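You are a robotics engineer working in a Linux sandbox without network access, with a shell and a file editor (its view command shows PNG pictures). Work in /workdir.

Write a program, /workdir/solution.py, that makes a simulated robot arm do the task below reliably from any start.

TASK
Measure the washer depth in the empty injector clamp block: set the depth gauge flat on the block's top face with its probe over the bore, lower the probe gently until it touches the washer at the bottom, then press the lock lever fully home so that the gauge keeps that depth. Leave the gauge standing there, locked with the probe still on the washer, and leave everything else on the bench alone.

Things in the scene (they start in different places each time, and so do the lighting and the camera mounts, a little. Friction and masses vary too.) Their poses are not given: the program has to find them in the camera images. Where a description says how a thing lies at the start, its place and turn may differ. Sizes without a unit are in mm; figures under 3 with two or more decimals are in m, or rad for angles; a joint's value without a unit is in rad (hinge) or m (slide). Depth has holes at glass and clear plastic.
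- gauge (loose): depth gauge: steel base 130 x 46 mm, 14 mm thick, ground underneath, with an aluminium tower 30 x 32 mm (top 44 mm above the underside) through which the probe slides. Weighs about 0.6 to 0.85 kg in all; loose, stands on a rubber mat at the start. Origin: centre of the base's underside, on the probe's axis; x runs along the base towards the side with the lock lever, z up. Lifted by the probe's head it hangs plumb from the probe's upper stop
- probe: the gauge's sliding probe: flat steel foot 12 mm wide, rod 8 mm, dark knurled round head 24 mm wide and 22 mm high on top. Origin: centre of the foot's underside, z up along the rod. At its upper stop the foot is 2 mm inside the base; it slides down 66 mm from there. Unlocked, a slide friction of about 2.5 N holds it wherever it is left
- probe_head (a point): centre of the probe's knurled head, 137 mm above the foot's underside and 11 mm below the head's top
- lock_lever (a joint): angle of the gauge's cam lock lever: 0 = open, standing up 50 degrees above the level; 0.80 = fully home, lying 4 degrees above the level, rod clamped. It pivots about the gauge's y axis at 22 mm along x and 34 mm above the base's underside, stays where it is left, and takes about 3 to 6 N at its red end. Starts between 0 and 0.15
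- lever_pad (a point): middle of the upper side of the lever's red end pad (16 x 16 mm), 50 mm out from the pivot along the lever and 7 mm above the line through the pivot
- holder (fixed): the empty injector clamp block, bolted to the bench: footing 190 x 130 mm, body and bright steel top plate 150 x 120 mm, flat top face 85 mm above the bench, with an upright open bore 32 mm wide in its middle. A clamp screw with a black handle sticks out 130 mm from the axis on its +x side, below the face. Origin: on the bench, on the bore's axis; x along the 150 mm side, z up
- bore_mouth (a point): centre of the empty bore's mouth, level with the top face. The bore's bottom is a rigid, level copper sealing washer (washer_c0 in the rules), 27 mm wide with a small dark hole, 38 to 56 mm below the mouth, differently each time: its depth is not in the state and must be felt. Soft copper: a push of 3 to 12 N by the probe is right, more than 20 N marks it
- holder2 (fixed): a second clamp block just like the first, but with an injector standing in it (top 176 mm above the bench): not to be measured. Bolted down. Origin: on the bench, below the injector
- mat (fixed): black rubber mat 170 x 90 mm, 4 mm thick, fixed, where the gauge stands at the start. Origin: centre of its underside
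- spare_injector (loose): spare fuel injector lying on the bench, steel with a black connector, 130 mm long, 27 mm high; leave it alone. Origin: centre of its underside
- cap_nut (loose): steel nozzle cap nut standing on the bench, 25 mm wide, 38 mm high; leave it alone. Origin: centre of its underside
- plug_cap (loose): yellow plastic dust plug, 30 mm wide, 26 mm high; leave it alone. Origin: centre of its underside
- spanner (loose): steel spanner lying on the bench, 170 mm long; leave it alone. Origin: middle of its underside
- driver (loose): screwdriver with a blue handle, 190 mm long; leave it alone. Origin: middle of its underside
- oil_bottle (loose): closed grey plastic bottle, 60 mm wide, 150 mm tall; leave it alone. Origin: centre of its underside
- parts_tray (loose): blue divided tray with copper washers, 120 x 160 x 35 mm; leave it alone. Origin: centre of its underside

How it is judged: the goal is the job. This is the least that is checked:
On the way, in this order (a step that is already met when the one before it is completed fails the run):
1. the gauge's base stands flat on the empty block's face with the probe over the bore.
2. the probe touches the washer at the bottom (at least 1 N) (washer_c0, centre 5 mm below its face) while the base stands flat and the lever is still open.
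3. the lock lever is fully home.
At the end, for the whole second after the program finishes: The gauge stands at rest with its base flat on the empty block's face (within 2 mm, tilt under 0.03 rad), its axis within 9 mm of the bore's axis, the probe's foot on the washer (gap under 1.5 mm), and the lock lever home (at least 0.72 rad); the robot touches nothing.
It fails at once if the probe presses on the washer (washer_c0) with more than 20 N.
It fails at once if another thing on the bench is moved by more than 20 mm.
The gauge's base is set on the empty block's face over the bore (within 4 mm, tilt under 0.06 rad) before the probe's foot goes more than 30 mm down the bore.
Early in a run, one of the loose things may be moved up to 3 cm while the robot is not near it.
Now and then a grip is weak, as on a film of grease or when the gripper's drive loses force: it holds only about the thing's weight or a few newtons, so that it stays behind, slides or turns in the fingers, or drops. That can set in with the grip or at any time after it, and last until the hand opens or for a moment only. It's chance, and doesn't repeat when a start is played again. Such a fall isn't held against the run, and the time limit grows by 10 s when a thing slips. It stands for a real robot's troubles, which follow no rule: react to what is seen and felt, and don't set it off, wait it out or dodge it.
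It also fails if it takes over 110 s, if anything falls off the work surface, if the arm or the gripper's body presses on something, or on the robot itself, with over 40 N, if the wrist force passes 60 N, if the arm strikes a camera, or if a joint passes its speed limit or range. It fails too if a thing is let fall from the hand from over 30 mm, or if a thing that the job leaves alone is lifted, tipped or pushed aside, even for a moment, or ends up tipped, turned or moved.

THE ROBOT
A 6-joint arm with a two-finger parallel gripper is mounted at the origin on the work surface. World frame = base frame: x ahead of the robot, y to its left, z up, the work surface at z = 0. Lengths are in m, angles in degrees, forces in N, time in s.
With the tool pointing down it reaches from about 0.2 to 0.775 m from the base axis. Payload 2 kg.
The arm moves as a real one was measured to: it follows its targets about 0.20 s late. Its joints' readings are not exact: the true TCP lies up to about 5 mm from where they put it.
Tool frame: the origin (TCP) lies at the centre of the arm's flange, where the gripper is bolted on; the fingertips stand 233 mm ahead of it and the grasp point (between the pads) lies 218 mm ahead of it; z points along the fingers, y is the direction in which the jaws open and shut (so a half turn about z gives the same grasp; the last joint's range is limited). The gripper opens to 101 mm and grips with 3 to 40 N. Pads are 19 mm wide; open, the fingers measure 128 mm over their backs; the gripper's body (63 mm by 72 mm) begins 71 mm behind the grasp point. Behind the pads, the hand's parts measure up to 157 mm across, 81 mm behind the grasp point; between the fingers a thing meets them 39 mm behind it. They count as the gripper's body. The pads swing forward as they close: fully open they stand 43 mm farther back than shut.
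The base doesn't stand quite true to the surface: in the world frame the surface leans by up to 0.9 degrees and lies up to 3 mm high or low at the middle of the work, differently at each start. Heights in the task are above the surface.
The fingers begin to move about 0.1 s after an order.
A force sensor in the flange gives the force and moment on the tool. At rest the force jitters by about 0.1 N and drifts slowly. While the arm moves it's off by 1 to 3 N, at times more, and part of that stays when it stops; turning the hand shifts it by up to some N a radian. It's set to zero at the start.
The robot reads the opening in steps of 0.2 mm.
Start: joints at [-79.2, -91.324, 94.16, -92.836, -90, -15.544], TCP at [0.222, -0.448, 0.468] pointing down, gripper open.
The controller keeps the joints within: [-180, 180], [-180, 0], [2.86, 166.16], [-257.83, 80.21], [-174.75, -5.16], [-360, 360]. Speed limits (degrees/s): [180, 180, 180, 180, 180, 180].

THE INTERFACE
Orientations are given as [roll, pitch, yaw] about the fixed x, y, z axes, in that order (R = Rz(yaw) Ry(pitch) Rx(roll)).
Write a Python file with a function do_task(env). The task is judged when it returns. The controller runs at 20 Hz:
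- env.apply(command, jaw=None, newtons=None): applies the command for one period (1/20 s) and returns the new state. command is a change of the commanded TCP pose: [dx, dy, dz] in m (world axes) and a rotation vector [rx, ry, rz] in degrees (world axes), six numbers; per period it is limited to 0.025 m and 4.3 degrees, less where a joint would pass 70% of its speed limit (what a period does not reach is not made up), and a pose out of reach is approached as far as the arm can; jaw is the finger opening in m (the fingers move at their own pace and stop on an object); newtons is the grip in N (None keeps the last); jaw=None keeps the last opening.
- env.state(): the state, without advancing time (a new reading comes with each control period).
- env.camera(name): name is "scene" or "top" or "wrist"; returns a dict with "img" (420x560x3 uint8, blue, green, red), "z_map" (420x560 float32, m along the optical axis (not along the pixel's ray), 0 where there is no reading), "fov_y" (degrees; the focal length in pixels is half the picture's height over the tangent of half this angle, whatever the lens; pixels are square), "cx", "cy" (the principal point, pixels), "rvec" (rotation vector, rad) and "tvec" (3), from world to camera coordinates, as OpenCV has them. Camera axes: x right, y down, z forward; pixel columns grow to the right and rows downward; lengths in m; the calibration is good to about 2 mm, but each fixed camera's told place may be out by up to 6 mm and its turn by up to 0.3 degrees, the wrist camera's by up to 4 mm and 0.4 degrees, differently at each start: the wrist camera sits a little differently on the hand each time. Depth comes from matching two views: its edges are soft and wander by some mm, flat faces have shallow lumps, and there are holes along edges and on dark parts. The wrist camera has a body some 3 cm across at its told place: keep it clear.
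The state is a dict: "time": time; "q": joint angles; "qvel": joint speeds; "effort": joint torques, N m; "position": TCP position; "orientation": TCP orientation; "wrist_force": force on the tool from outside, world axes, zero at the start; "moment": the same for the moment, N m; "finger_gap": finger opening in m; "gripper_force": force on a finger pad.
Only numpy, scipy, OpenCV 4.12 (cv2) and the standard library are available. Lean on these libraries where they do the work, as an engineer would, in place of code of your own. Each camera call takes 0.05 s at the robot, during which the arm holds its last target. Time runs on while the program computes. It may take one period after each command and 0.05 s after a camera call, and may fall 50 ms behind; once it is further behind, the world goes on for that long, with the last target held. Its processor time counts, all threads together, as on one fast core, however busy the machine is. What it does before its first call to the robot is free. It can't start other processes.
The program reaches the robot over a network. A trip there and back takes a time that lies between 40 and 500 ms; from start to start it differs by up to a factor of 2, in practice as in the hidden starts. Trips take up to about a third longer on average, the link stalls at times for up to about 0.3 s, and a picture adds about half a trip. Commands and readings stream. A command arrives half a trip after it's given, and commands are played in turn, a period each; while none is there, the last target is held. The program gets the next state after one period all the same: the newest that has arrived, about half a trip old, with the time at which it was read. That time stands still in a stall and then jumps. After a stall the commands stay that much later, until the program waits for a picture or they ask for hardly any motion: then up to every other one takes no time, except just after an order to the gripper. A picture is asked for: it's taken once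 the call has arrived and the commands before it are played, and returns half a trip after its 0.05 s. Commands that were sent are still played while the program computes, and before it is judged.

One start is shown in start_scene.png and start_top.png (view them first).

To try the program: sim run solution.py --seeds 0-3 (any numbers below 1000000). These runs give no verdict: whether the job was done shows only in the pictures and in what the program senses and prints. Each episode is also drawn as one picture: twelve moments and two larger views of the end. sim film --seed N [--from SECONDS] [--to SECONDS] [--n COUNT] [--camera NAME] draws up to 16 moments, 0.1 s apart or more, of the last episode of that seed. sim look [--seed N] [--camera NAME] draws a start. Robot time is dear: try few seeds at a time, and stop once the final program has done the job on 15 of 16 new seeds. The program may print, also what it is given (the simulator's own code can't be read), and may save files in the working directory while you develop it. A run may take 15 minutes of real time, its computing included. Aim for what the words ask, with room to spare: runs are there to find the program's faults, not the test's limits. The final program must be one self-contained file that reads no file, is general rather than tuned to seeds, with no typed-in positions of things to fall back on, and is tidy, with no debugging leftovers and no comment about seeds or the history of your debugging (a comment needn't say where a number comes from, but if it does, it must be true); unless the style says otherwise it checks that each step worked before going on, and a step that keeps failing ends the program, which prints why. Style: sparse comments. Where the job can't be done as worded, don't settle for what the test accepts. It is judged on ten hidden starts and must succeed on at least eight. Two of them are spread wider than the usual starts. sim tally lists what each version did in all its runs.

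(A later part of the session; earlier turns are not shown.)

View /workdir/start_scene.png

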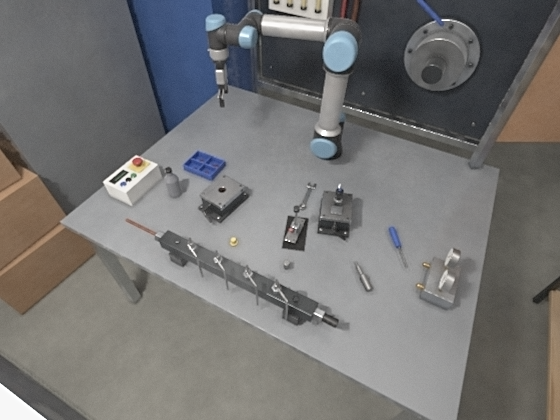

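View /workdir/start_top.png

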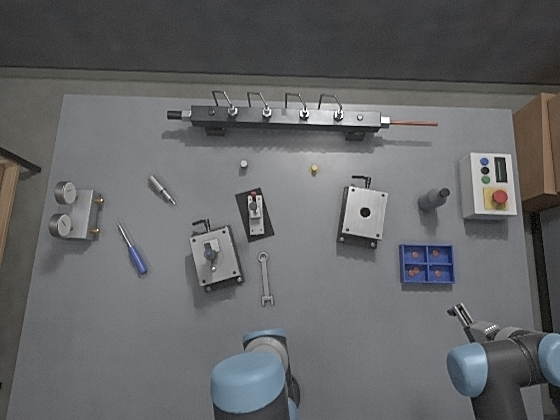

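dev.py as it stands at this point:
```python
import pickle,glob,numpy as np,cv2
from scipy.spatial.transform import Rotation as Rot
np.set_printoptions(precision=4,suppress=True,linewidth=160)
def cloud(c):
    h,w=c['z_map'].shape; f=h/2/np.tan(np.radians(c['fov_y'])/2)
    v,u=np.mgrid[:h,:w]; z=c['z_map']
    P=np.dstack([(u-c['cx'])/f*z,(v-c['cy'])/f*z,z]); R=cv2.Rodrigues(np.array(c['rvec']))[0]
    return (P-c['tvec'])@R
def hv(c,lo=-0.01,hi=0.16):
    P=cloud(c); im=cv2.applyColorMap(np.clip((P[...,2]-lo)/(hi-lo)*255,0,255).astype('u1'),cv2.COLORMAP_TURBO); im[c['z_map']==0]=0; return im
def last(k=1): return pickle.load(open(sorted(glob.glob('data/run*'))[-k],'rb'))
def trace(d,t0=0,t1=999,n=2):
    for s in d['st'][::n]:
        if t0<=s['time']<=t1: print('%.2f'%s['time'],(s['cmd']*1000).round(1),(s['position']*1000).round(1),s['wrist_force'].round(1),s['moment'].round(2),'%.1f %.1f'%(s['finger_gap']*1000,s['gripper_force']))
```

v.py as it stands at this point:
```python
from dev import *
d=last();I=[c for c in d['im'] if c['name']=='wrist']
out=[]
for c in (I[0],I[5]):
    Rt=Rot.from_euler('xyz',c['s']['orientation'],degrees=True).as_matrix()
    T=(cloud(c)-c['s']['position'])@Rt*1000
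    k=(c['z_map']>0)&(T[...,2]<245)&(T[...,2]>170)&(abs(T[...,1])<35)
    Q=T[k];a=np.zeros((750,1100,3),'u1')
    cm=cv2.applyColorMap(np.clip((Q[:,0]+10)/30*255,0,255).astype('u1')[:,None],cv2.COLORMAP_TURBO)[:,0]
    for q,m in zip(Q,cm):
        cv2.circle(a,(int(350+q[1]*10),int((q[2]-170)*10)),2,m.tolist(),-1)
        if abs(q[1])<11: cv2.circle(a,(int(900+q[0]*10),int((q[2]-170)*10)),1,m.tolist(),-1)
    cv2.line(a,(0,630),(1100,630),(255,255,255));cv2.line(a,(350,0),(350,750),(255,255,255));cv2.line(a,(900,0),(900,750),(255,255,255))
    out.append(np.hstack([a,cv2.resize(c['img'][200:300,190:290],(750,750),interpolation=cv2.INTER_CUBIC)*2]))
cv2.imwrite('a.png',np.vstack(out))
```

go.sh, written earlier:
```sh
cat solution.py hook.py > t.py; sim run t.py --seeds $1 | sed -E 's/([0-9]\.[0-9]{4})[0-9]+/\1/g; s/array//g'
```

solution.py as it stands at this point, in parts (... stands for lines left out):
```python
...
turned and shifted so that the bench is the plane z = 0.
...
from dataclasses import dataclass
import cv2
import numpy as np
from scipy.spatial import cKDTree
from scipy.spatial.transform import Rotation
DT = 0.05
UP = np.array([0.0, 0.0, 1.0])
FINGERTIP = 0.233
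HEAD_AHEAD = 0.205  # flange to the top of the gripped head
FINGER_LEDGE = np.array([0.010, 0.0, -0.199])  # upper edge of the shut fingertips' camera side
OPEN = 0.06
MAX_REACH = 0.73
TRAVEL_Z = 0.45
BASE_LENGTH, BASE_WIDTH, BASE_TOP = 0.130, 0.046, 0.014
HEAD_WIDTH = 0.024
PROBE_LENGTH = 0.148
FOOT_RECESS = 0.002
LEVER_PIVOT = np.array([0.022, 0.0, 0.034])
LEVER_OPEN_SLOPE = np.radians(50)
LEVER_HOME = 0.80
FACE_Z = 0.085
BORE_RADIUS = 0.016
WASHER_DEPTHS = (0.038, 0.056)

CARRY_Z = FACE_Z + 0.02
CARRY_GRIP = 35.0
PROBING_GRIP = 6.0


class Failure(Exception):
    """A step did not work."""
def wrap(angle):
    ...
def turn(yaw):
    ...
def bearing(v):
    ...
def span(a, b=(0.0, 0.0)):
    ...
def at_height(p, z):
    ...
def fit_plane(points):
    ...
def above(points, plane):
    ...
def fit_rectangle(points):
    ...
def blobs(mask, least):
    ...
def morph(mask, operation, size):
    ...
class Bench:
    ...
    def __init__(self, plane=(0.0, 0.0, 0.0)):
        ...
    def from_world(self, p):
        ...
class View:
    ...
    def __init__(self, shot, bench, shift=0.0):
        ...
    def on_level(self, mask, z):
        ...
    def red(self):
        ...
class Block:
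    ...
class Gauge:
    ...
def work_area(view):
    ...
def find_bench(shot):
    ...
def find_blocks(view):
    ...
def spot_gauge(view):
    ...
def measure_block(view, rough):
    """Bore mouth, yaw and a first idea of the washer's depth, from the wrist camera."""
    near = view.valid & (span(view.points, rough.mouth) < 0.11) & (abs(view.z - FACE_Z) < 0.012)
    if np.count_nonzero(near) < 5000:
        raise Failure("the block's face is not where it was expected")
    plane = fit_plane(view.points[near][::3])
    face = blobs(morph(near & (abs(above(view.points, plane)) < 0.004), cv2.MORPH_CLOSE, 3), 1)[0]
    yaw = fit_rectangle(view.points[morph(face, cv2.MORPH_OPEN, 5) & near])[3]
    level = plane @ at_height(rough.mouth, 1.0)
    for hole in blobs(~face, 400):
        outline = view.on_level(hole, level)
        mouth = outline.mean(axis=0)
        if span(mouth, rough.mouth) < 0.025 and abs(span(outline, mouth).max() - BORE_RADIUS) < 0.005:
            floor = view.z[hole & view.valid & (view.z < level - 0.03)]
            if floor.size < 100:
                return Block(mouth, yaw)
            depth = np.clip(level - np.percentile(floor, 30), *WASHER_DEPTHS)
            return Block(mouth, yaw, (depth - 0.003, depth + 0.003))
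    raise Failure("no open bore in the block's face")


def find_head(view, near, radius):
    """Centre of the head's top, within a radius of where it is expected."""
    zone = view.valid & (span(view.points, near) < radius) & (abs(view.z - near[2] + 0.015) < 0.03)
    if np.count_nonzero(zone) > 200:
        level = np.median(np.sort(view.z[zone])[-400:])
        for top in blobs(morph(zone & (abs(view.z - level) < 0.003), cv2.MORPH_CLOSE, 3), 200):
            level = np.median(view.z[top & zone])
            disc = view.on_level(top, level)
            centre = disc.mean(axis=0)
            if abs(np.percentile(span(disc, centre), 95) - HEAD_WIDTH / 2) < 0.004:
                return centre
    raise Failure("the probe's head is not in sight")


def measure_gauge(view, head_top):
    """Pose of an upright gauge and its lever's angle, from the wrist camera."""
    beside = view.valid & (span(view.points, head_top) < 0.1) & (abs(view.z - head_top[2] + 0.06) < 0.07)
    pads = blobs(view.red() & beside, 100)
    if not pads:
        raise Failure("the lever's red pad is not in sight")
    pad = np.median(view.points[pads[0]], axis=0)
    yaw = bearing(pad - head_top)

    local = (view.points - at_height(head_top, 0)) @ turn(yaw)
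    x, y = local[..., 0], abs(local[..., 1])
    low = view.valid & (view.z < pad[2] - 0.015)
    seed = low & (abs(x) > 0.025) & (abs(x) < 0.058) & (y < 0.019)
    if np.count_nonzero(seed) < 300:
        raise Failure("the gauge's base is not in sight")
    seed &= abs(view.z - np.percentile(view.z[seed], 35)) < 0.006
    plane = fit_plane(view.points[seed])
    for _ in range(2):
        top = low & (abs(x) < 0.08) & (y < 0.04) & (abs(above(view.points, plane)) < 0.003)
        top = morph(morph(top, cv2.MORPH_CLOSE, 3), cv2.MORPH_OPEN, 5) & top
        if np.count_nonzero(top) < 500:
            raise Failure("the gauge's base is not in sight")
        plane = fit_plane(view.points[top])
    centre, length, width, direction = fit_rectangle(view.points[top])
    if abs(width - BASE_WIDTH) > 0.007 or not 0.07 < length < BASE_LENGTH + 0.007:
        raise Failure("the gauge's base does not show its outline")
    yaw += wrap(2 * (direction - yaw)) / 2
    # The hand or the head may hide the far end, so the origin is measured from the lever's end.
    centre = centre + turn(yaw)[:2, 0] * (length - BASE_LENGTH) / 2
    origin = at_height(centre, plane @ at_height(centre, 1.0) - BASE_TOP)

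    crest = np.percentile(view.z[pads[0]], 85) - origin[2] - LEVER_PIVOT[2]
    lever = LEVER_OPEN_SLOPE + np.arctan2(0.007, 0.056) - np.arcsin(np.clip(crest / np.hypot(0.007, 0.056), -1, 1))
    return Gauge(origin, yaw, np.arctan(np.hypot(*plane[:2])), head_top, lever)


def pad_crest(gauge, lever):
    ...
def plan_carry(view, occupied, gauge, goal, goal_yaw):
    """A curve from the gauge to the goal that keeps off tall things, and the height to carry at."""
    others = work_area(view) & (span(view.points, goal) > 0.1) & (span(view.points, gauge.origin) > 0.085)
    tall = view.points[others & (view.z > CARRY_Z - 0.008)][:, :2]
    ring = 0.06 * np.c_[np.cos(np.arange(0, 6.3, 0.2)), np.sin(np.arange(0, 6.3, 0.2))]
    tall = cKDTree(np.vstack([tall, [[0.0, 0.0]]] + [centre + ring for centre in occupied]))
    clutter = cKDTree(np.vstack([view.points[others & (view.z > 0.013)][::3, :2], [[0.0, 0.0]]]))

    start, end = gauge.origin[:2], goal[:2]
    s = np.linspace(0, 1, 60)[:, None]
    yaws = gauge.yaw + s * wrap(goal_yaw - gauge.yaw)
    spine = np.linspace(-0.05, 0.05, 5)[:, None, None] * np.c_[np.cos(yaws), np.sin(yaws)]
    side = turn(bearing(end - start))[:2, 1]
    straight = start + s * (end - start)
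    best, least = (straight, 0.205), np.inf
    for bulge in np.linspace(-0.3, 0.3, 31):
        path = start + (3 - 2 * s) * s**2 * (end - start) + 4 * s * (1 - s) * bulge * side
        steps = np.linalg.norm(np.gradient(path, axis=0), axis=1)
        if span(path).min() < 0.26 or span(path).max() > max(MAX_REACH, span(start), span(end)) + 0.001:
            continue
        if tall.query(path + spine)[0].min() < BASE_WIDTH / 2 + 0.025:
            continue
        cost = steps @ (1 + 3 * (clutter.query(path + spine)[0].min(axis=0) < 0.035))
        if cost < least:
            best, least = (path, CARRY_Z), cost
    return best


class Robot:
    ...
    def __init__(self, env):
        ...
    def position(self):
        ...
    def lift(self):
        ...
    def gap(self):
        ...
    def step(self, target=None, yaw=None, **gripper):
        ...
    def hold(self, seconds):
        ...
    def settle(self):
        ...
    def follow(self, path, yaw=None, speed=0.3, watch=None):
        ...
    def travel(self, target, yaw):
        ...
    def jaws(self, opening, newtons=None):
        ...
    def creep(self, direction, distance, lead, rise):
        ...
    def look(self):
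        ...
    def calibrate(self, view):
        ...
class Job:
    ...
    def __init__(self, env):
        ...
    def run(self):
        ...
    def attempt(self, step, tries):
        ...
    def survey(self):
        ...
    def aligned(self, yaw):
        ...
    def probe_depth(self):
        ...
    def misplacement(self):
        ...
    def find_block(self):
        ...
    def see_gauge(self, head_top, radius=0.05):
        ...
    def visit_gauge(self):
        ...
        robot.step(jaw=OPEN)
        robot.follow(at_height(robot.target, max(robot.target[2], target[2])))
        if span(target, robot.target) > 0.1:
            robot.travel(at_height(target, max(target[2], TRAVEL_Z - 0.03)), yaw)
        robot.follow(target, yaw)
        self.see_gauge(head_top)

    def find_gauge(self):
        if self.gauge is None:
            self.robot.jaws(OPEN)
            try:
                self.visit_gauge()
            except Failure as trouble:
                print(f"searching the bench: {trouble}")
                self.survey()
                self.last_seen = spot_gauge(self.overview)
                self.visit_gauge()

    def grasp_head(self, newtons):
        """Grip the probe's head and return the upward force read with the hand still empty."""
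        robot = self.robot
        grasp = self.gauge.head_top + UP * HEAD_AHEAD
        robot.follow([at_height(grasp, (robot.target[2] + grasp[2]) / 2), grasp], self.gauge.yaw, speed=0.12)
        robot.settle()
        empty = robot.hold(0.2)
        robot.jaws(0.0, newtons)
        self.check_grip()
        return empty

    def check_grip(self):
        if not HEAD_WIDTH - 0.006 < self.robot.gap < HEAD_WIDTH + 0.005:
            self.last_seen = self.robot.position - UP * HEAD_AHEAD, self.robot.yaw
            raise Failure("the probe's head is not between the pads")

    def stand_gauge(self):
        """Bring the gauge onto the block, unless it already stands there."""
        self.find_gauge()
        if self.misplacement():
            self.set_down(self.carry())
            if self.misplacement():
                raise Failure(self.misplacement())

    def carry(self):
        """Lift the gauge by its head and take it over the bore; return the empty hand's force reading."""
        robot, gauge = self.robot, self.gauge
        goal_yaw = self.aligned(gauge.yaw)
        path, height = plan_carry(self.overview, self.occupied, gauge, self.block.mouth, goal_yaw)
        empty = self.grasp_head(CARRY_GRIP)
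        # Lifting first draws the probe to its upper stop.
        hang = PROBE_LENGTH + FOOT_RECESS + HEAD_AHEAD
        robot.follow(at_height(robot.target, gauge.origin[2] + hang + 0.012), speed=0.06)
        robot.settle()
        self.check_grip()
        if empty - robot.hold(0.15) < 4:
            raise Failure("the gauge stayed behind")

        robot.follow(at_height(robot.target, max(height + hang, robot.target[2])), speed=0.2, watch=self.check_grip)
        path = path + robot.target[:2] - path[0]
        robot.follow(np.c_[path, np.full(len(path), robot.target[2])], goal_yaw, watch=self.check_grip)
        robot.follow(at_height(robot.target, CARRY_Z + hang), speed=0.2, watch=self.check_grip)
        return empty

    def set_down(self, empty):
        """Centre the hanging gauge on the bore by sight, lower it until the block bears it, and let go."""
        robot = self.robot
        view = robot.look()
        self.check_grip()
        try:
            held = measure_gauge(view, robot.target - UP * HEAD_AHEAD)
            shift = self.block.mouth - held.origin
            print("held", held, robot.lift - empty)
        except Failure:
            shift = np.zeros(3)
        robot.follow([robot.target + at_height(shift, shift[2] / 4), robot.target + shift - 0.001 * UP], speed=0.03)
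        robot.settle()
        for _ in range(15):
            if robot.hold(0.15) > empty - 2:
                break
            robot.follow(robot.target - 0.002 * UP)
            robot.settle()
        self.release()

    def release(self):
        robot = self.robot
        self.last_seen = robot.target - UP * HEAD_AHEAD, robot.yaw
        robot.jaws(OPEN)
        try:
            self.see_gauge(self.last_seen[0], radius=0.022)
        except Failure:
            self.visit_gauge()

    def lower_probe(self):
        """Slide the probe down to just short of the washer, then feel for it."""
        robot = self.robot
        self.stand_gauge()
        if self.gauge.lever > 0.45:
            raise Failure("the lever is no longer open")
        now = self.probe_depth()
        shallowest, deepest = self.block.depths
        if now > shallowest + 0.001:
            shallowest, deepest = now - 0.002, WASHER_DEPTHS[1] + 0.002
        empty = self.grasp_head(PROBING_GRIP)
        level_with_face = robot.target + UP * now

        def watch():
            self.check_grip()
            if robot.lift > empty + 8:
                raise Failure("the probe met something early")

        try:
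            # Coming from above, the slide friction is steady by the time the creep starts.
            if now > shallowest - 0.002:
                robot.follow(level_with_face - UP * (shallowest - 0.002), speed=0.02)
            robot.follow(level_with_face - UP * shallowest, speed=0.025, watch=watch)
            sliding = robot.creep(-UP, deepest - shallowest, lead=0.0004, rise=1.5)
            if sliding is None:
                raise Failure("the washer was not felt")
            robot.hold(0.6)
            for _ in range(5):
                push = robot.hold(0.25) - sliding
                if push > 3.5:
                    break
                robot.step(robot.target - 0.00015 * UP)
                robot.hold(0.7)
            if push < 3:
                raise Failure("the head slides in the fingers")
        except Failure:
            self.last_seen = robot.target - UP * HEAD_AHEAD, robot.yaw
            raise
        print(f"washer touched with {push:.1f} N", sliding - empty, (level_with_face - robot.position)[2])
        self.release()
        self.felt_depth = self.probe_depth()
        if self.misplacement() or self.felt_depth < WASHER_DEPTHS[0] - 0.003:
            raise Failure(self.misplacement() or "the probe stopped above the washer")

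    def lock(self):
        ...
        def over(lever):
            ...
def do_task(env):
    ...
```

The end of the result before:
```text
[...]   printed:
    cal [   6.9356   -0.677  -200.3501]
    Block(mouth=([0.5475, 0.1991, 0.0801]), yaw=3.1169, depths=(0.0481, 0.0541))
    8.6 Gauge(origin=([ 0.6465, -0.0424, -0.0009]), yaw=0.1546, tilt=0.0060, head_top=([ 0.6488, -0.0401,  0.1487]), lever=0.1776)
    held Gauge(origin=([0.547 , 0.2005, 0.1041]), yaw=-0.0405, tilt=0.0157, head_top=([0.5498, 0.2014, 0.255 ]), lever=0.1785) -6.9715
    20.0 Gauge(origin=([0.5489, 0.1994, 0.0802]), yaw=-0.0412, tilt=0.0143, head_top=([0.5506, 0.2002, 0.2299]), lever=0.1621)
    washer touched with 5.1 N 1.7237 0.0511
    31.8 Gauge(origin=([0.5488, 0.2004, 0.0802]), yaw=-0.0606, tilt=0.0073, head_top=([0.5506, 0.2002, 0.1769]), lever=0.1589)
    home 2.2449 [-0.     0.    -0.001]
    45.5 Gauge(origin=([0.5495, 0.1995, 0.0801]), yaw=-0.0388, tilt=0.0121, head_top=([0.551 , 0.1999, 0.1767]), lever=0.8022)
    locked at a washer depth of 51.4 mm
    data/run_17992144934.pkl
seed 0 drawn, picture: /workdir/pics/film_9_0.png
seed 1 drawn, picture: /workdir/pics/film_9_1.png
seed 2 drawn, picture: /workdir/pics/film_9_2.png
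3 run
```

```bash
cd /workdir; cat > v.py <<'E'
from dev import *
from solution import *
import itertools
out=[]
for k in (1,2,3):
    d=last(k);I=d['im'];b=find_bench(I[0]);row=[]
    for i in (2,3,5,7):
        c=I[i];v=View(c,b);tcp=b.from_world(c['s']['position'])
        f=210/np.tan(np.radians(c['fov_y'])/2)
        def pr(p):
            w=b.axes.apply(p)+b.origin;q=w@cv2.Rodrigues(c['rvec'])[0].T+c['tvec'];return (q[:,:2]/q[:,2:]*f+[c['cx'],c['cy']]+.5-[170,0])*3-.5
        im=cv2.resize(c['img'][:300,170:350],None,fx=3,fy=3,interpolation=cv2.INTER_CUBIC)
        a=np.linspace(0,6.29,40);circ=np.c_[np.cos(a),np.sin(a),0*a]
        if i==2:
            B=measure_block(v,find_blocks(View(I[0],b))[0]);L=[B.mouth+circ*.016]
        else:
            h=find_head(v,tcp-UP*(0.205 if i==5 else .268),0.022 if i==5 else .05);g=measure_gauge(v,h)
            sq=np.array([[1,1,0],[1,-1,0],[-1,-1,0],[-1,1,0]])
            L=[h+circ*.012,g.origin+(sq*[.065,.023,0]+UP*.014)@turn(g.yaw).T,g.origin+(sq*[.015,.016,0]+UP*.044)@turn(g.yaw).T]
        for l in L: cv2.polylines(im,[np.round(pr(l)).astype(int)],True,(0,255,0))
        row.append(im)
    out.append(np.hstack(row))
cv2.imwrite('a.png',np.vstack(out[:2]))
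E
python3 v.py
```

View /workdir/a.png

View /workdir/pics/film_9_1.png

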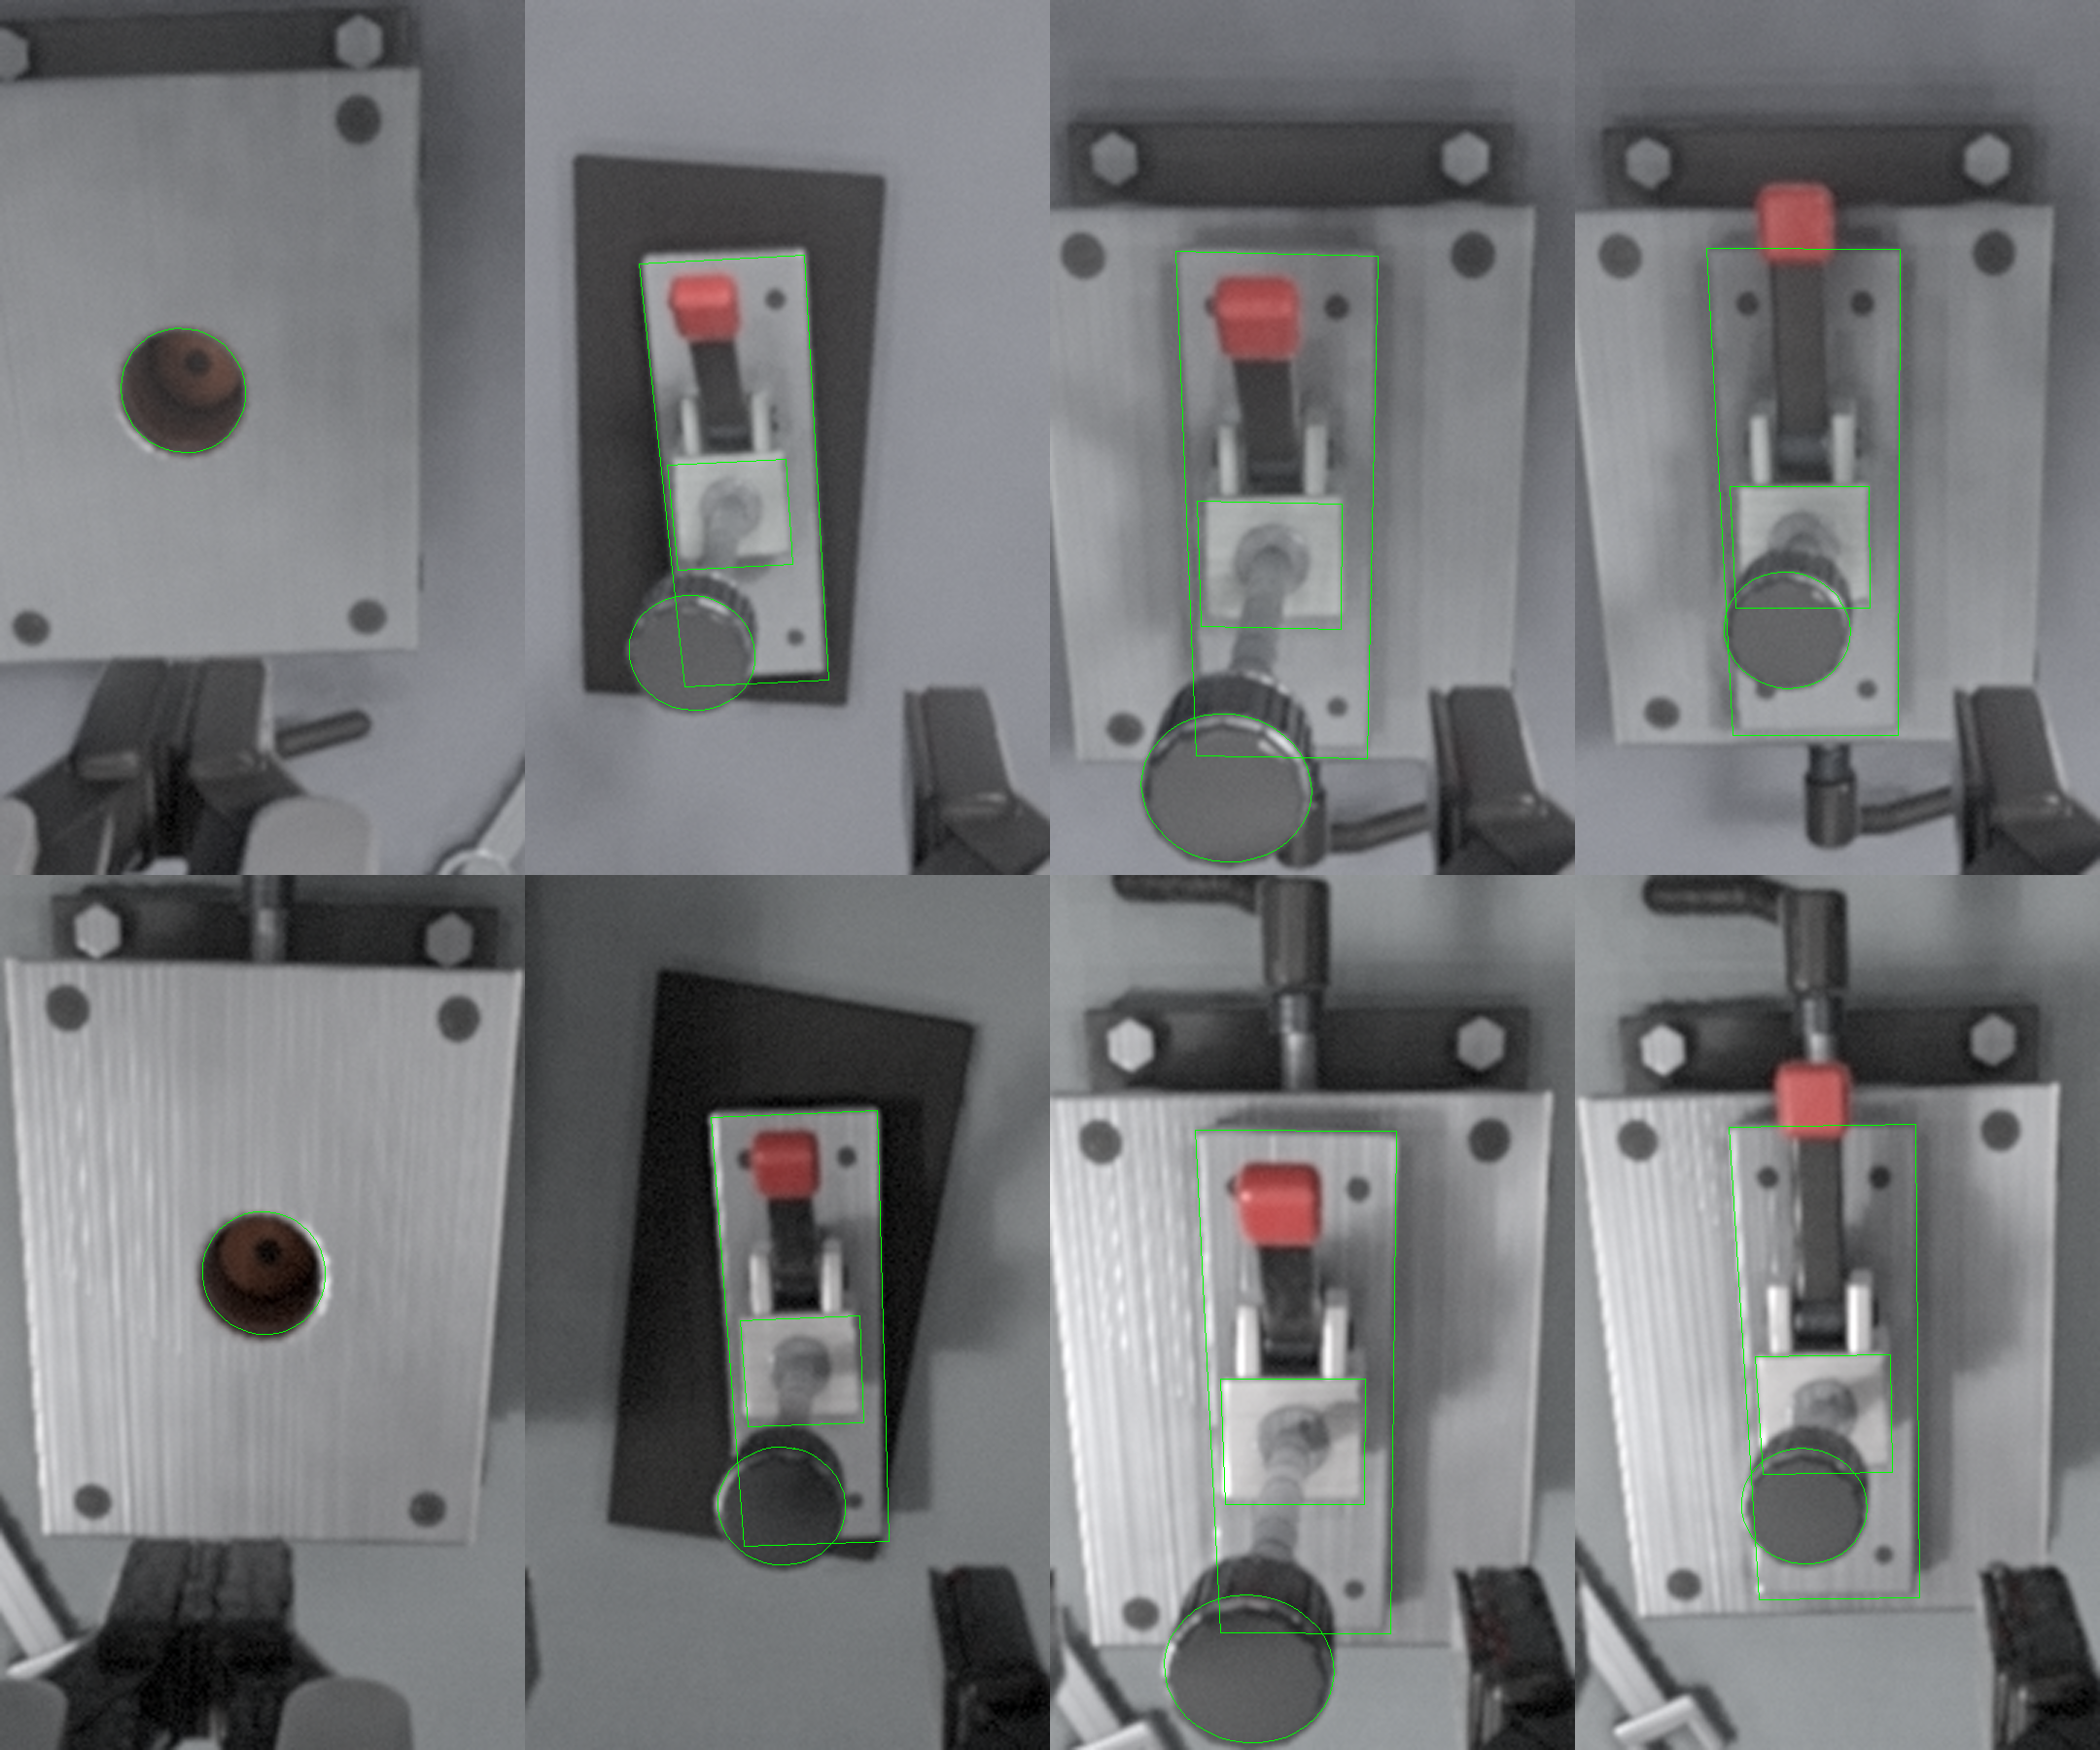

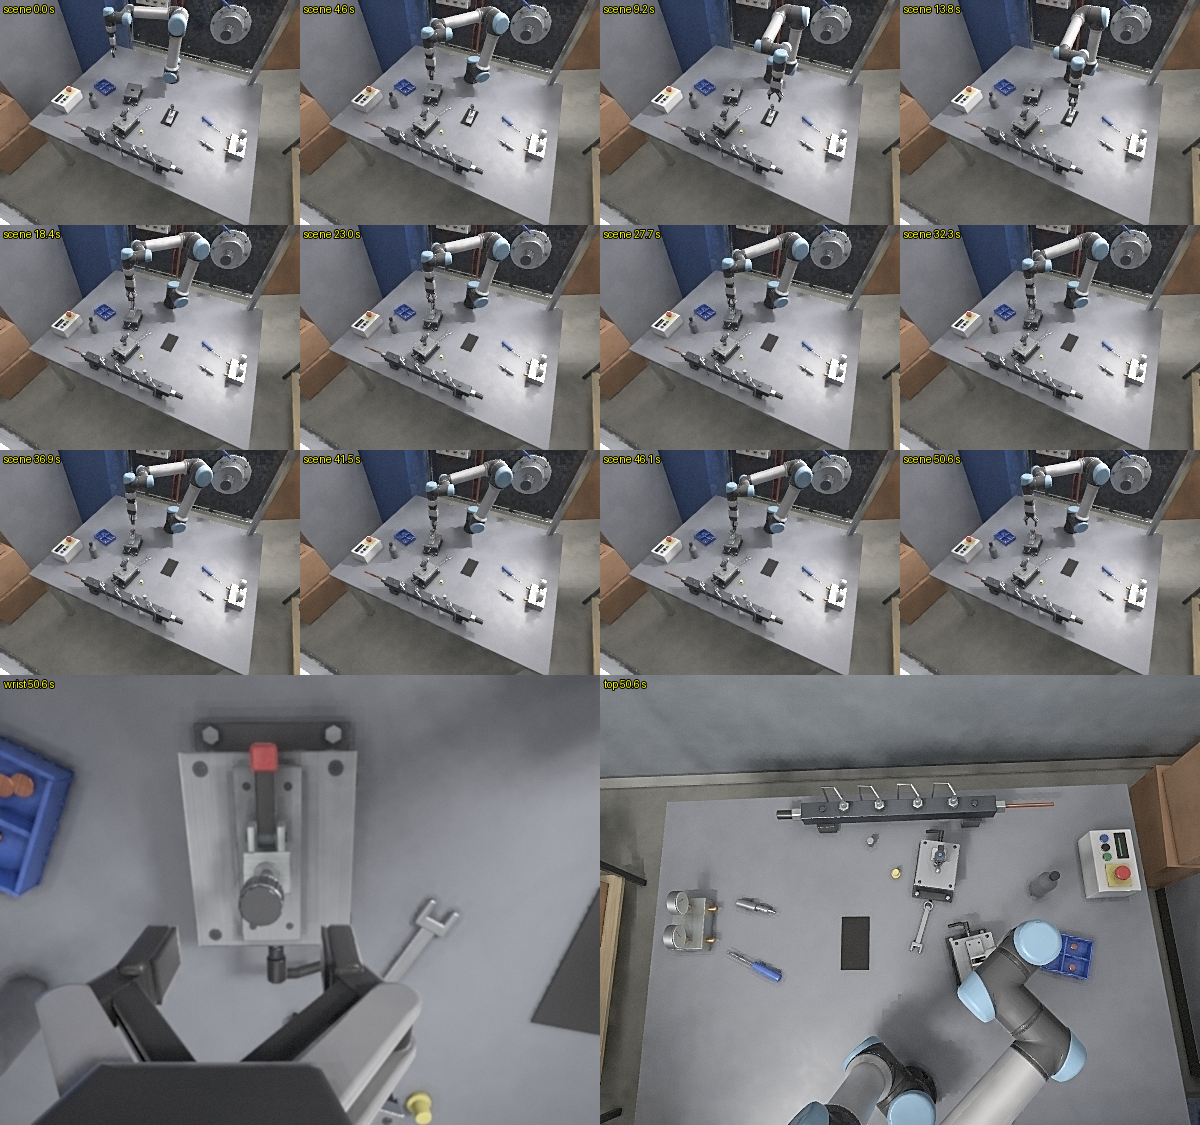

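```bash
cd /workdir; python3 - <<'E'
s=open('solution.py').read()
def rep(a,b):
    global s
    assert s.count(a)==1,a
    s=s.replace(a,b)
def between(a,b,new):
    global s
    i=s.index(a);j=s.index(b,i);s=s[:i]+new+s[j:]
rep("CARRY_Z = FACE_Z + 0.02","CARRY_Z = FACE_Z + 0.03\nHIGH_CARRY_Z = 0.205\nHANG = HEAD_AHEAD + PROBE_LENGTH + FOOT_RECESS  # flange to the underside of the hanging gauge")
rep("(straight, 0.205)","(straight, HIGH_CARRY_Z)")
rep("view.z > CARRY_Z - 0.008","view.z > CARRY_Z - 0.015")
rep("(abs(view.z - near[2] + 0.015) < 0.03)","(view.z < near[2] + 0.015) & (view.z > near[2] - 0.09)")
rep("(depth - 0.003, depth + 0.003)","(depth - 0.0025, depth + 0.005)")
rep("(length - BASE_LENGTH) / 2\n","((length - BASE_LENGTH) / 2 + EDGE_LOSS)\n")
rep("WASHER_DEPTHS = (0.038, 0.056)\n","WASHER_DEPTHS = (0.038, 0.056)\nEDGE_LOSS = 0.001  # a face looks this much smaller in the depth picture\n")
between("    def find_gauge(self):","    def grasp_head",'''    def find_gauge(self):
        """Measure the gauge if its pose is in doubt, searching the bench if need be."""
        if self.gauge:
            return
        self.robot.jaws(OPEN)
        if self.last_seen:
            try:
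                return self.visit_gauge()
            except Failure as trouble:
                print(f"searching the bench: {trouble}")
        self.last_seen = None
        self.survey()
        self.last_seen = spot_gauge(self.overview)
        self.visit_gauge()

''')
between("    def check_grip(self):","    def stand_gauge",'''    def check_grip(self):
        if self.robot.gap < HEAD_WIDTH - 0.007:
            raise Failure("the probe's head is not between the pads")

    def held_gauge(self):
        """The pose of the gauge in the hand, or None if it does not hang there upright."""
        view = self.robot.look()
        try:
            return measure_gauge(view, self.robot.target - UP * HEAD_AHEAD)
        except Failure:
            return None

''')
between("        if self.misplacement():\n            self.set_down","    def lower_probe",'''        if self.misplacement():
            goal_yaw = self.aligned(self.gauge.yaw)
            path, height = plan_carry(self.overview, self.occupied, self.gauge, self.block.mouth, goal_yaw)
            empty = self.grasp_head(CARRY_GRIP)
            self.lift_off(empty)
            self.carry(path, height, goal_yaw)
            self.set_down(empty)
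            if self.misplacement():
                raise Failure(self.misplacement())

    def lift_off(self, empty):
        """Raise the gauge a little, which also draws the probe up, and make sure that it came along."""
        robot, floor = self.robot, self.gauge.origin[2]
        robot.follow(at_height(robot.target, floor + HANG + 0.012), speed=0.06)
        held = self.held_gauge()
        self.check_grip()
        print("lifted", held and held.origin[2] - floor, empty - robot.lift)
        if empty - robot.hold(0.15) < 3.5:
            raise Failure("the gauge stayed behind")
        if held and held.origin[2] - floor < 0.008:
            robot.follow(robot.target - UP * max(0.0, held.origin[2] - floor - 0.001), speed=0.02)
            robot.settle()
            raise Failure("the gauge slides in the fingers")

    def carry(self, path, height, yaw):
        robot = self.robot
        self.last_seen = None
        robot.follow(at_height(robot.target, max(height + HANG, robot.target[2])), speed=0.2, watch=self.check_grip)
        path = path + robot.target[:2] - path[0]
        robot.follow(np.c_[path, np.full(len(path), robot.target[2])], yaw, watch=self.check_grip)
        robot.follow(at_height(robot.target, CARRY_Z + HANG), speed=0.2, watch=self.check_grip)
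        self.last_seen = robot.target - UP * HEAD_AHEAD, robot.yaw

    def set_down(self, empty):
        """Centre the hanging gauge on the bore by sight, lower it until the block bears it, and let go."""
        robot = self.robot
        held = self.held_gauge()
        self.check_grip()
        print("held", held, robot.lift - empty)
        if held:
            shift = self.block.mouth - held.origin
            robot.follow([robot.target + at_height(shift, shift[2] / 4), robot.target + shift - 0.001 * UP],
                         speed=0.03, watch=self.check_grip)
        for _ in range(20):
            robot.settle()
            if robot.hold(0.15) > empty - 2 or robot.target[2] < self.block.mouth[2] + HANG - 0.004:
                break
            robot.follow(robot.target - 0.003 * UP)
        self.release()

    def release(self):
        robot = self.robot
        robot.jaws(OPEN)
        try:
            self.see_gauge(robot.target - UP * HEAD_AHEAD, radius=0.022)
        except Failure:
            self.visit_gauge()

''')
between("        try:\n            # Coming from above","        print(f\"washer touched",'''        # Coming from above, the slide friction is steady by the time the creep starts.
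        if now > shallowest - 0.002:
            robot.follow(level_with_face - UP * (shallowest - 0.002), speed=0.02)
        robot.follow(level_with_face - UP * shallowest, speed=0.025, watch=watch)
        sliding = robot.creep(-UP, deepest - shallowest, lead=0.0004, rise=1.5)
        if sliding is None:
            raise Failure("the washer was not felt")
        robot.hold(0.6)
        for _ in range(5):
            push = robot.hold(0.25) - sliding
            if push > 3.5:
                break
            robot.step(robot.target - 0.00015 * UP)
            robot.hold(0.7)
        if push < 3:
            raise Failure("the head slides in the fingers")
''')
open('solution.py','w').write(s)
E
sh go.sh 4-11 | grep -v drawn
```

```text
seed 4: ran (52.62 s, 0.12 s of it while the program computed)
  peaks (forces smoothed over 0.04 s; joint_speed as a share of its limit): {'wrist_N': 8.16, 'joint_speed': 0.26}
  printed:
    cal [  10.6046    0.2109 -203.3629]
    Block(mouth=([0.5177, 0.3384, 0.0881]), yaw=2.9635, depths=(0.0471, 0.0546))
    10.3 Gauge(origin=([0.5523, 0.0796, 0.0072]), yaw=-0.1248, tilt=0.0089, head_top=([0.5537, 0.0794, 0.157 ]), lever=0.1342)
    lifted 0.0112 7.7100
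    held Gauge(origin=([0.5178, 0.339 , 0.114 ]), yaw=-0.1930, tilt=0.0099, head_top=([0.5192, 0.3382, 0.265 ]), lever=0.1395) -7.0525
    23.4 Gauge(origin=([0.5189, 0.3378, 0.0882]), yaw=-0.1812, tilt=0.0035, head_top=([0.5197, 0.3376, 0.2379]), lever=0.1217)
    washer touched with 5.5 N 0.6689 0.0494
    34.8 Gauge(origin=([0.5188, 0.3369, 0.0883]), yaw=-0.1501, tilt=0.0021, head_top=([0.5195, 0.3377, 0.1867]), lever=0.1178)
    home 2.3411 [-0.0001  0.     -0.0008]
    50.4 Gauge(origin=([0.5187, 0.3376, 0.0881]), yaw=-0.1639, tilt=0.0041, head_top=([0.5195, 0.3373, 0.1867]), lever=0.8020)
    locked at a washer depth of 49.4 mm
    data/run_17992146730.pkl
seed 5: ran (48.87 s, 0.17 s of it while the program computed)
  peaks (forces smoothed over 0.04 s; joint_speed as a share of its limit): {'wrist_N': 8.73, 'joint_speed': 0.25}
  printed:
    cal [  12.6789   -1.3639 -202.3574]
    Block(mouth=([ 0.4319, -0.3695,  0.0863]), yaw=3.0979, depths=(0.0472, 0.0547))
    8.0 Gauge(origin=([ 0.6621, -0.0583,  0.005 ]), yaw=-0.1252, tilt=0.0046, head_top=([ 0.6632, -0.0584,  0.1555]), lever=0.0765)
    lifted 0.0105 7.7277
    held Gauge(origin=([ 0.4316, -0.3696,  0.1137]), yaw=-0.0119, tilt=0.0051, head_top=([ 0.4329, -0.3696,  0.265 ]), lever=0.0747) -8.1127
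    21.5 Gauge(origin=([ 0.4319, -0.3698,  0.0866]), yaw=-0.0053, tilt=0.0087, head_top=([ 0.4338, -0.3687,  0.2365]), lever=0.0801)
    washer touched with 6.6 N 1.3276 0.0487
    31.9 Gauge(origin=([ 0.4325, -0.3684,  0.0868]), yaw=-0.0256, tilt=0.0034, head_top=([ 0.4335, -0.3682,  0.1856]), lever=0.0797)
    home 2.6024 [-0.0001 -0.     -0.0005]
    46.7 Gauge(origin=([ 0.4323, -0.3687,  0.0865]), yaw=-0.0287, tilt=0.0070, head_top=([ 0.4331, -0.369 ,  0.1855]), lever=0.8042)
    locked at a washer depth of 48.9 mm
    data/run_17992146664.pkl
seed 6: ran (47.16 s, 0.1 s of it while the program computed)
  peaks (forces smoothed over 0.04 s; joint_speed as a share of its limit): {'wrist_N': 8.96, 'joint_speed': 0.42}
  printed:
    cal [  10.6294   -1.143  -196.4803]
    Block(mouth=([0.603 , 0.0178, 0.0877]), yaw=3.0909, depths=(0.0527, 0.0602))
    8.0 Gauge(origin=([ 0.5123, -0.2332,  0.0059]), yaw=0.5595, tilt=0.0114, head_top=([ 0.5145, -0.2326,  0.1552]), lever=0.0575)
    lifted 0.0115 6.6843
    held Gauge(origin=([0.6035, 0.0193, 0.1144]), yaw=-0.0503, tilt=0.0127, head_top=([0.6051, 0.0183, 0.265 ]), lever=0.0652) -6.2839
    20.0 Gauge(origin=([0.6034, 0.018 , 0.0878]), yaw=-0.0584, tilt=0.0053, head_top=([0.6053, 0.0169, 0.2368]), lever=0.0492)
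    washer touched with 5.6 N 1.4487 0.0559
    31.3 Gauge(origin=([0.6039, 0.0181, 0.0875]), yaw=-0.0696, tilt=0.0051, head_top=([0.6053, 0.0169, 0.1798]), lever=0.0458)
    home 2.4095 [ 0.      0.     -0.0012]
    45.2 Gauge(origin=([0.6043, 0.0172, 0.0877]), yaw=-0.0521, tilt=0.0074, head_top=([0.605 , 0.0171, 0.1802]), lever=0.8099)
    locked at a washer depth of 55.5 mm
    data/run_17992146692.pkl
seed 7: ran (46.89 s, 0.1 s of it while the program computed)
  peaks (forces smoothed over 0.04 s; joint_speed as a share of its limit): {'wrist_N': 9.44, 'joint_speed': 0.28}
  printed:
    cal [  10.0543    0.8381 -198.4077]
    Block(mouth=([0.4925, 0.0781, 0.0862]), yaw=3.0301, depths=(0.0436, 0.0511))
    7.9 Gauge(origin=([0.5993, 0.2463, 0.0049]), yaw=0.4390, tilt=0.0070, head_top=([0.6017, 0.2472, 0.1545]), lever=0.0690)
    lifted 0.0113 8.7379
    held Gauge(origin=([0.4923, 0.0792, 0.1145]), yaw=-0.1067, tilt=0.0149, head_top=([0.4949, 0.079 , 0.265 ]), lever=0.0763) -8.2060
    19.8 Gauge(origin=([0.4932, 0.078 , 0.0863]), yaw=-0.1097, tilt=0.0084, head_top=([0.4953, 0.0783, 0.2354]), lever=0.0716)
    washer touched with 6.4 N 1.1648 0.0465
    30.7 Gauge(origin=([0.4938, 0.0784, 0.0861]), yaw=-0.1139, tilt=0.0093, head_top=([0.4954, 0.0787, 0.1876]), lever=0.0659)
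    home 2.4321 [ 0.      0.     -0.0013]
    45.0 Gauge(origin=([0.4932, 0.0782, 0.0863]), yaw=-0.1012, tilt=0.0056, head_top=([0.4953, 0.0781, 0.1877]), lever=0.8198)
    locked at a washer depth of 46.5 mm
    data/run_17992146632.pkl
seed 8: ran (48.14 s, 0.06 s of it while the program computed)
  peaks (forces smoothed over 0.04 s; joint_speed as a share of its limit): {'wrist_N': 8.38, 'joint_speed': 0.29}
  printed:
    cal [   9.3934    1.5578 -198.9874]
    Block(mouth=([ 0.6588, -0.0655,  0.0782]), yaw=0.0169, depths=(0.0413, 0.0488))
    8.3 Gauge(origin=([ 0.5385,  0.1396, -0.0024]), yaw=-0.3205, tilt=0.0045, head_top=([0.5397, 0.1407, 0.1473]), lever=0.0629)
    lifted 0.0109 8.1363
    held Gauge(origin=([ 0.6582, -0.0653,  0.1138]), yaw=0.0028, tilt=0.0079, head_top=([ 0.66  , -0.0645,  0.265 ]), lever=0.0483) -7.8987
    21.0 Gauge(origin=([ 0.6592, -0.0655,  0.0782]), yaw=0.0136, tilt=0.0090, head_top=([ 0.6607, -0.0642,  0.228 ]), lever=0.0388)
    washer touched with 4.7 N 1.3305 0.0437
    31.6 Gauge(origin=([ 0.6592, -0.0652,  0.0783]), yaw=0.0022, tilt=0.0079, head_top=([ 0.6607, -0.0641,  0.1825]), lever=0.0410)
    home 2.2271 [-0.0001  0.     -0.0008]
    46.1 Gauge(origin=([ 0.6596, -0.0654,  0.0785]), yaw=0.0081, tilt=0.0044, head_top=([ 0.6603, -0.065 ,  0.1825]), lever=0.8152)
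    locked at a washer depth of 43.7 mm
    data/run_17992147089.pkl
seed 9: ran (48.06 s, 0.05 s of it while the program computed)
  peaks (forces smoothed over 0.04 s; joint_speed as a share of its limit): {'wrist_N': 8.18, 'joint_speed': 0.31}
  printed:
    cal [  10.4837   -1.6701 -198.4368]
    Block(mouth=([0.589 , 0.2526, 0.0904]), yaw=3.0202, depths=(0.0468, 0.0543))
    9.1 Gauge(origin=([ 0.4843, -0.2847,  0.0091]), yaw=0.1345, tilt=0.0090, head_top=([ 0.4847, -0.2848,  0.1588]), lever=0.1504)
    lifted 0.0112 6.8233
    held Gauge(origin=([0.5879, 0.2529, 0.114 ]), yaw=-0.1136, tilt=0.0092, head_top=([0.5895, 0.2526, 0.265 ]), lever=0.1502) -6.3298
    22.5 Gauge(origin=([0.5908, 0.2528, 0.0902]), yaw=-0.1272, tilt=0.0096, head_top=([0.5911, 0.2528, 0.2399]), lever=0.1262)
    washer touched with 5.3 N 1.6100 0.0497
    33.2 Gauge(origin=([0.5908, 0.253 , 0.0901]), yaw=-0.1165, tilt=0.0073, head_top=([0.5911, 0.2529, 0.1886]), lever=0.1287)
    home 2.0216 [-0.0001  0.     -0.0008]
    46.2 Gauge(origin=([0.591 , 0.2527, 0.0902]), yaw=-0.1153, tilt=0.0095, head_top=([0.5923, 0.2524, 0.1887]), lever=0.7991)
    locked at a washer depth of 49.8 mm
    data/run_17992147133.pkl
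seed 10: ran (47.09 s, 0.1 s of it while the program computed)
  peaks (forces smoothed over 0.04 s; joint_speed as a share of its limit): {'wrist_N': 9.72, 'joint_speed': 0.28}
  printed:
    cal [   7.6544    2.2373 -201.2126]
    Block(mouth=([0.5113, 0.1639, 0.0807]), yaw=0.1541, depths=(0.0386, 0.0461))
    8.2 Gauge(origin=([ 0.5131, -0.0584,  0.0008]), yaw=-0.2238, tilt=0.0058, head_top=([ 0.5144, -0.0591,  0.1502]), lever=0.0736)
    lifted 0.0114 7.3298
    held Gauge(origin=([0.5102, 0.1635, 0.1145]), yaw=0.1563, tilt=0.0083, head_top=([0.5125, 0.1632, 0.265 ]), lever=0.0885) -7.1031
    20.5 Gauge(origin=([0.5124, 0.1639, 0.0807]), yaw=0.1573, tilt=0.0066, head_top=([0.5132, 0.1644, 0.2298]), lever=0.0718)
    washer touched with 6.0 N 1.3633 0.0414
    31.1 Gauge(origin=([0.5125, 0.1639, 0.0806]), yaw=0.1623, tilt=0.0078, head_top=([0.5133, 0.1647, 0.187 ]), lever=0.0683)
    home 2.3095 [ 0.     -0.     -0.0013]
    45.2 Gauge(origin=([0.5121, 0.1648, 0.0808]), yaw=0.1655, tilt=0.0078, head_top=([0.5136, 0.1638, 0.1872]), lever=0.8058)
    locked at a washer depth of 41.6 mm
    data/run_17992147156.pkl
seed 11: ran (51.88 s, 0.07 s of it while the program computed)
  peaks (forces smoothed over 0.04 s; joint_speed as a share of its limit): {'wrist_N': 9.86, 'joint_speed': 0.37}
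  printed:
    cal [   7.1242   -1.4592 -200.8359]
    Block(mouth=([0.3807, 0.3038, 0.0801]), yaw=2.9404, depths=(0.0394, 0.0469))
    10.3 Gauge(origin=([ 0.4247, -0.3335, -0.0013]), yaw=-0.4102, tilt=0.0090, head_top=([ 0.4269, -0.3327,  0.1484]), lever=0.1675)
    lifted 0.0110 8.5002
    held Gauge(origin=([0.3808, 0.3041, 0.1141]), yaw=-0.2206, tilt=0.0134, head_top=([0.3829, 0.3046, 0.265 ]), lever=0.1813) -8.3151
    25.4 Gauge(origin=([0.3826, 0.3037, 0.0801]), yaw=-0.2260, tilt=0.0077, head_top=([0.3835, 0.3043, 0.2294]), lever=0.1658)
    washer touched with 7.0 N 1.3984 0.0423
    36.3 Gauge(origin=([0.383 , 0.3046, 0.0799]), yaw=-0.2269, tilt=0.0114, head_top=([0.3837, 0.3047, 0.1857]), lever=0.1661)
    home 2.3011 [-0.0001  0.0001 -0.0009]
    49.8 Gauge(origin=([0.3826, 0.3035, 0.08  ]), yaw=-0.2021, tilt=0.0133, head_top=([0.3834, 0.3037, 0.186 ]), lever=0.8006)
    locked at a washer depth of 42.1 mm
    data/run_17992147197.pkl
8 run
```

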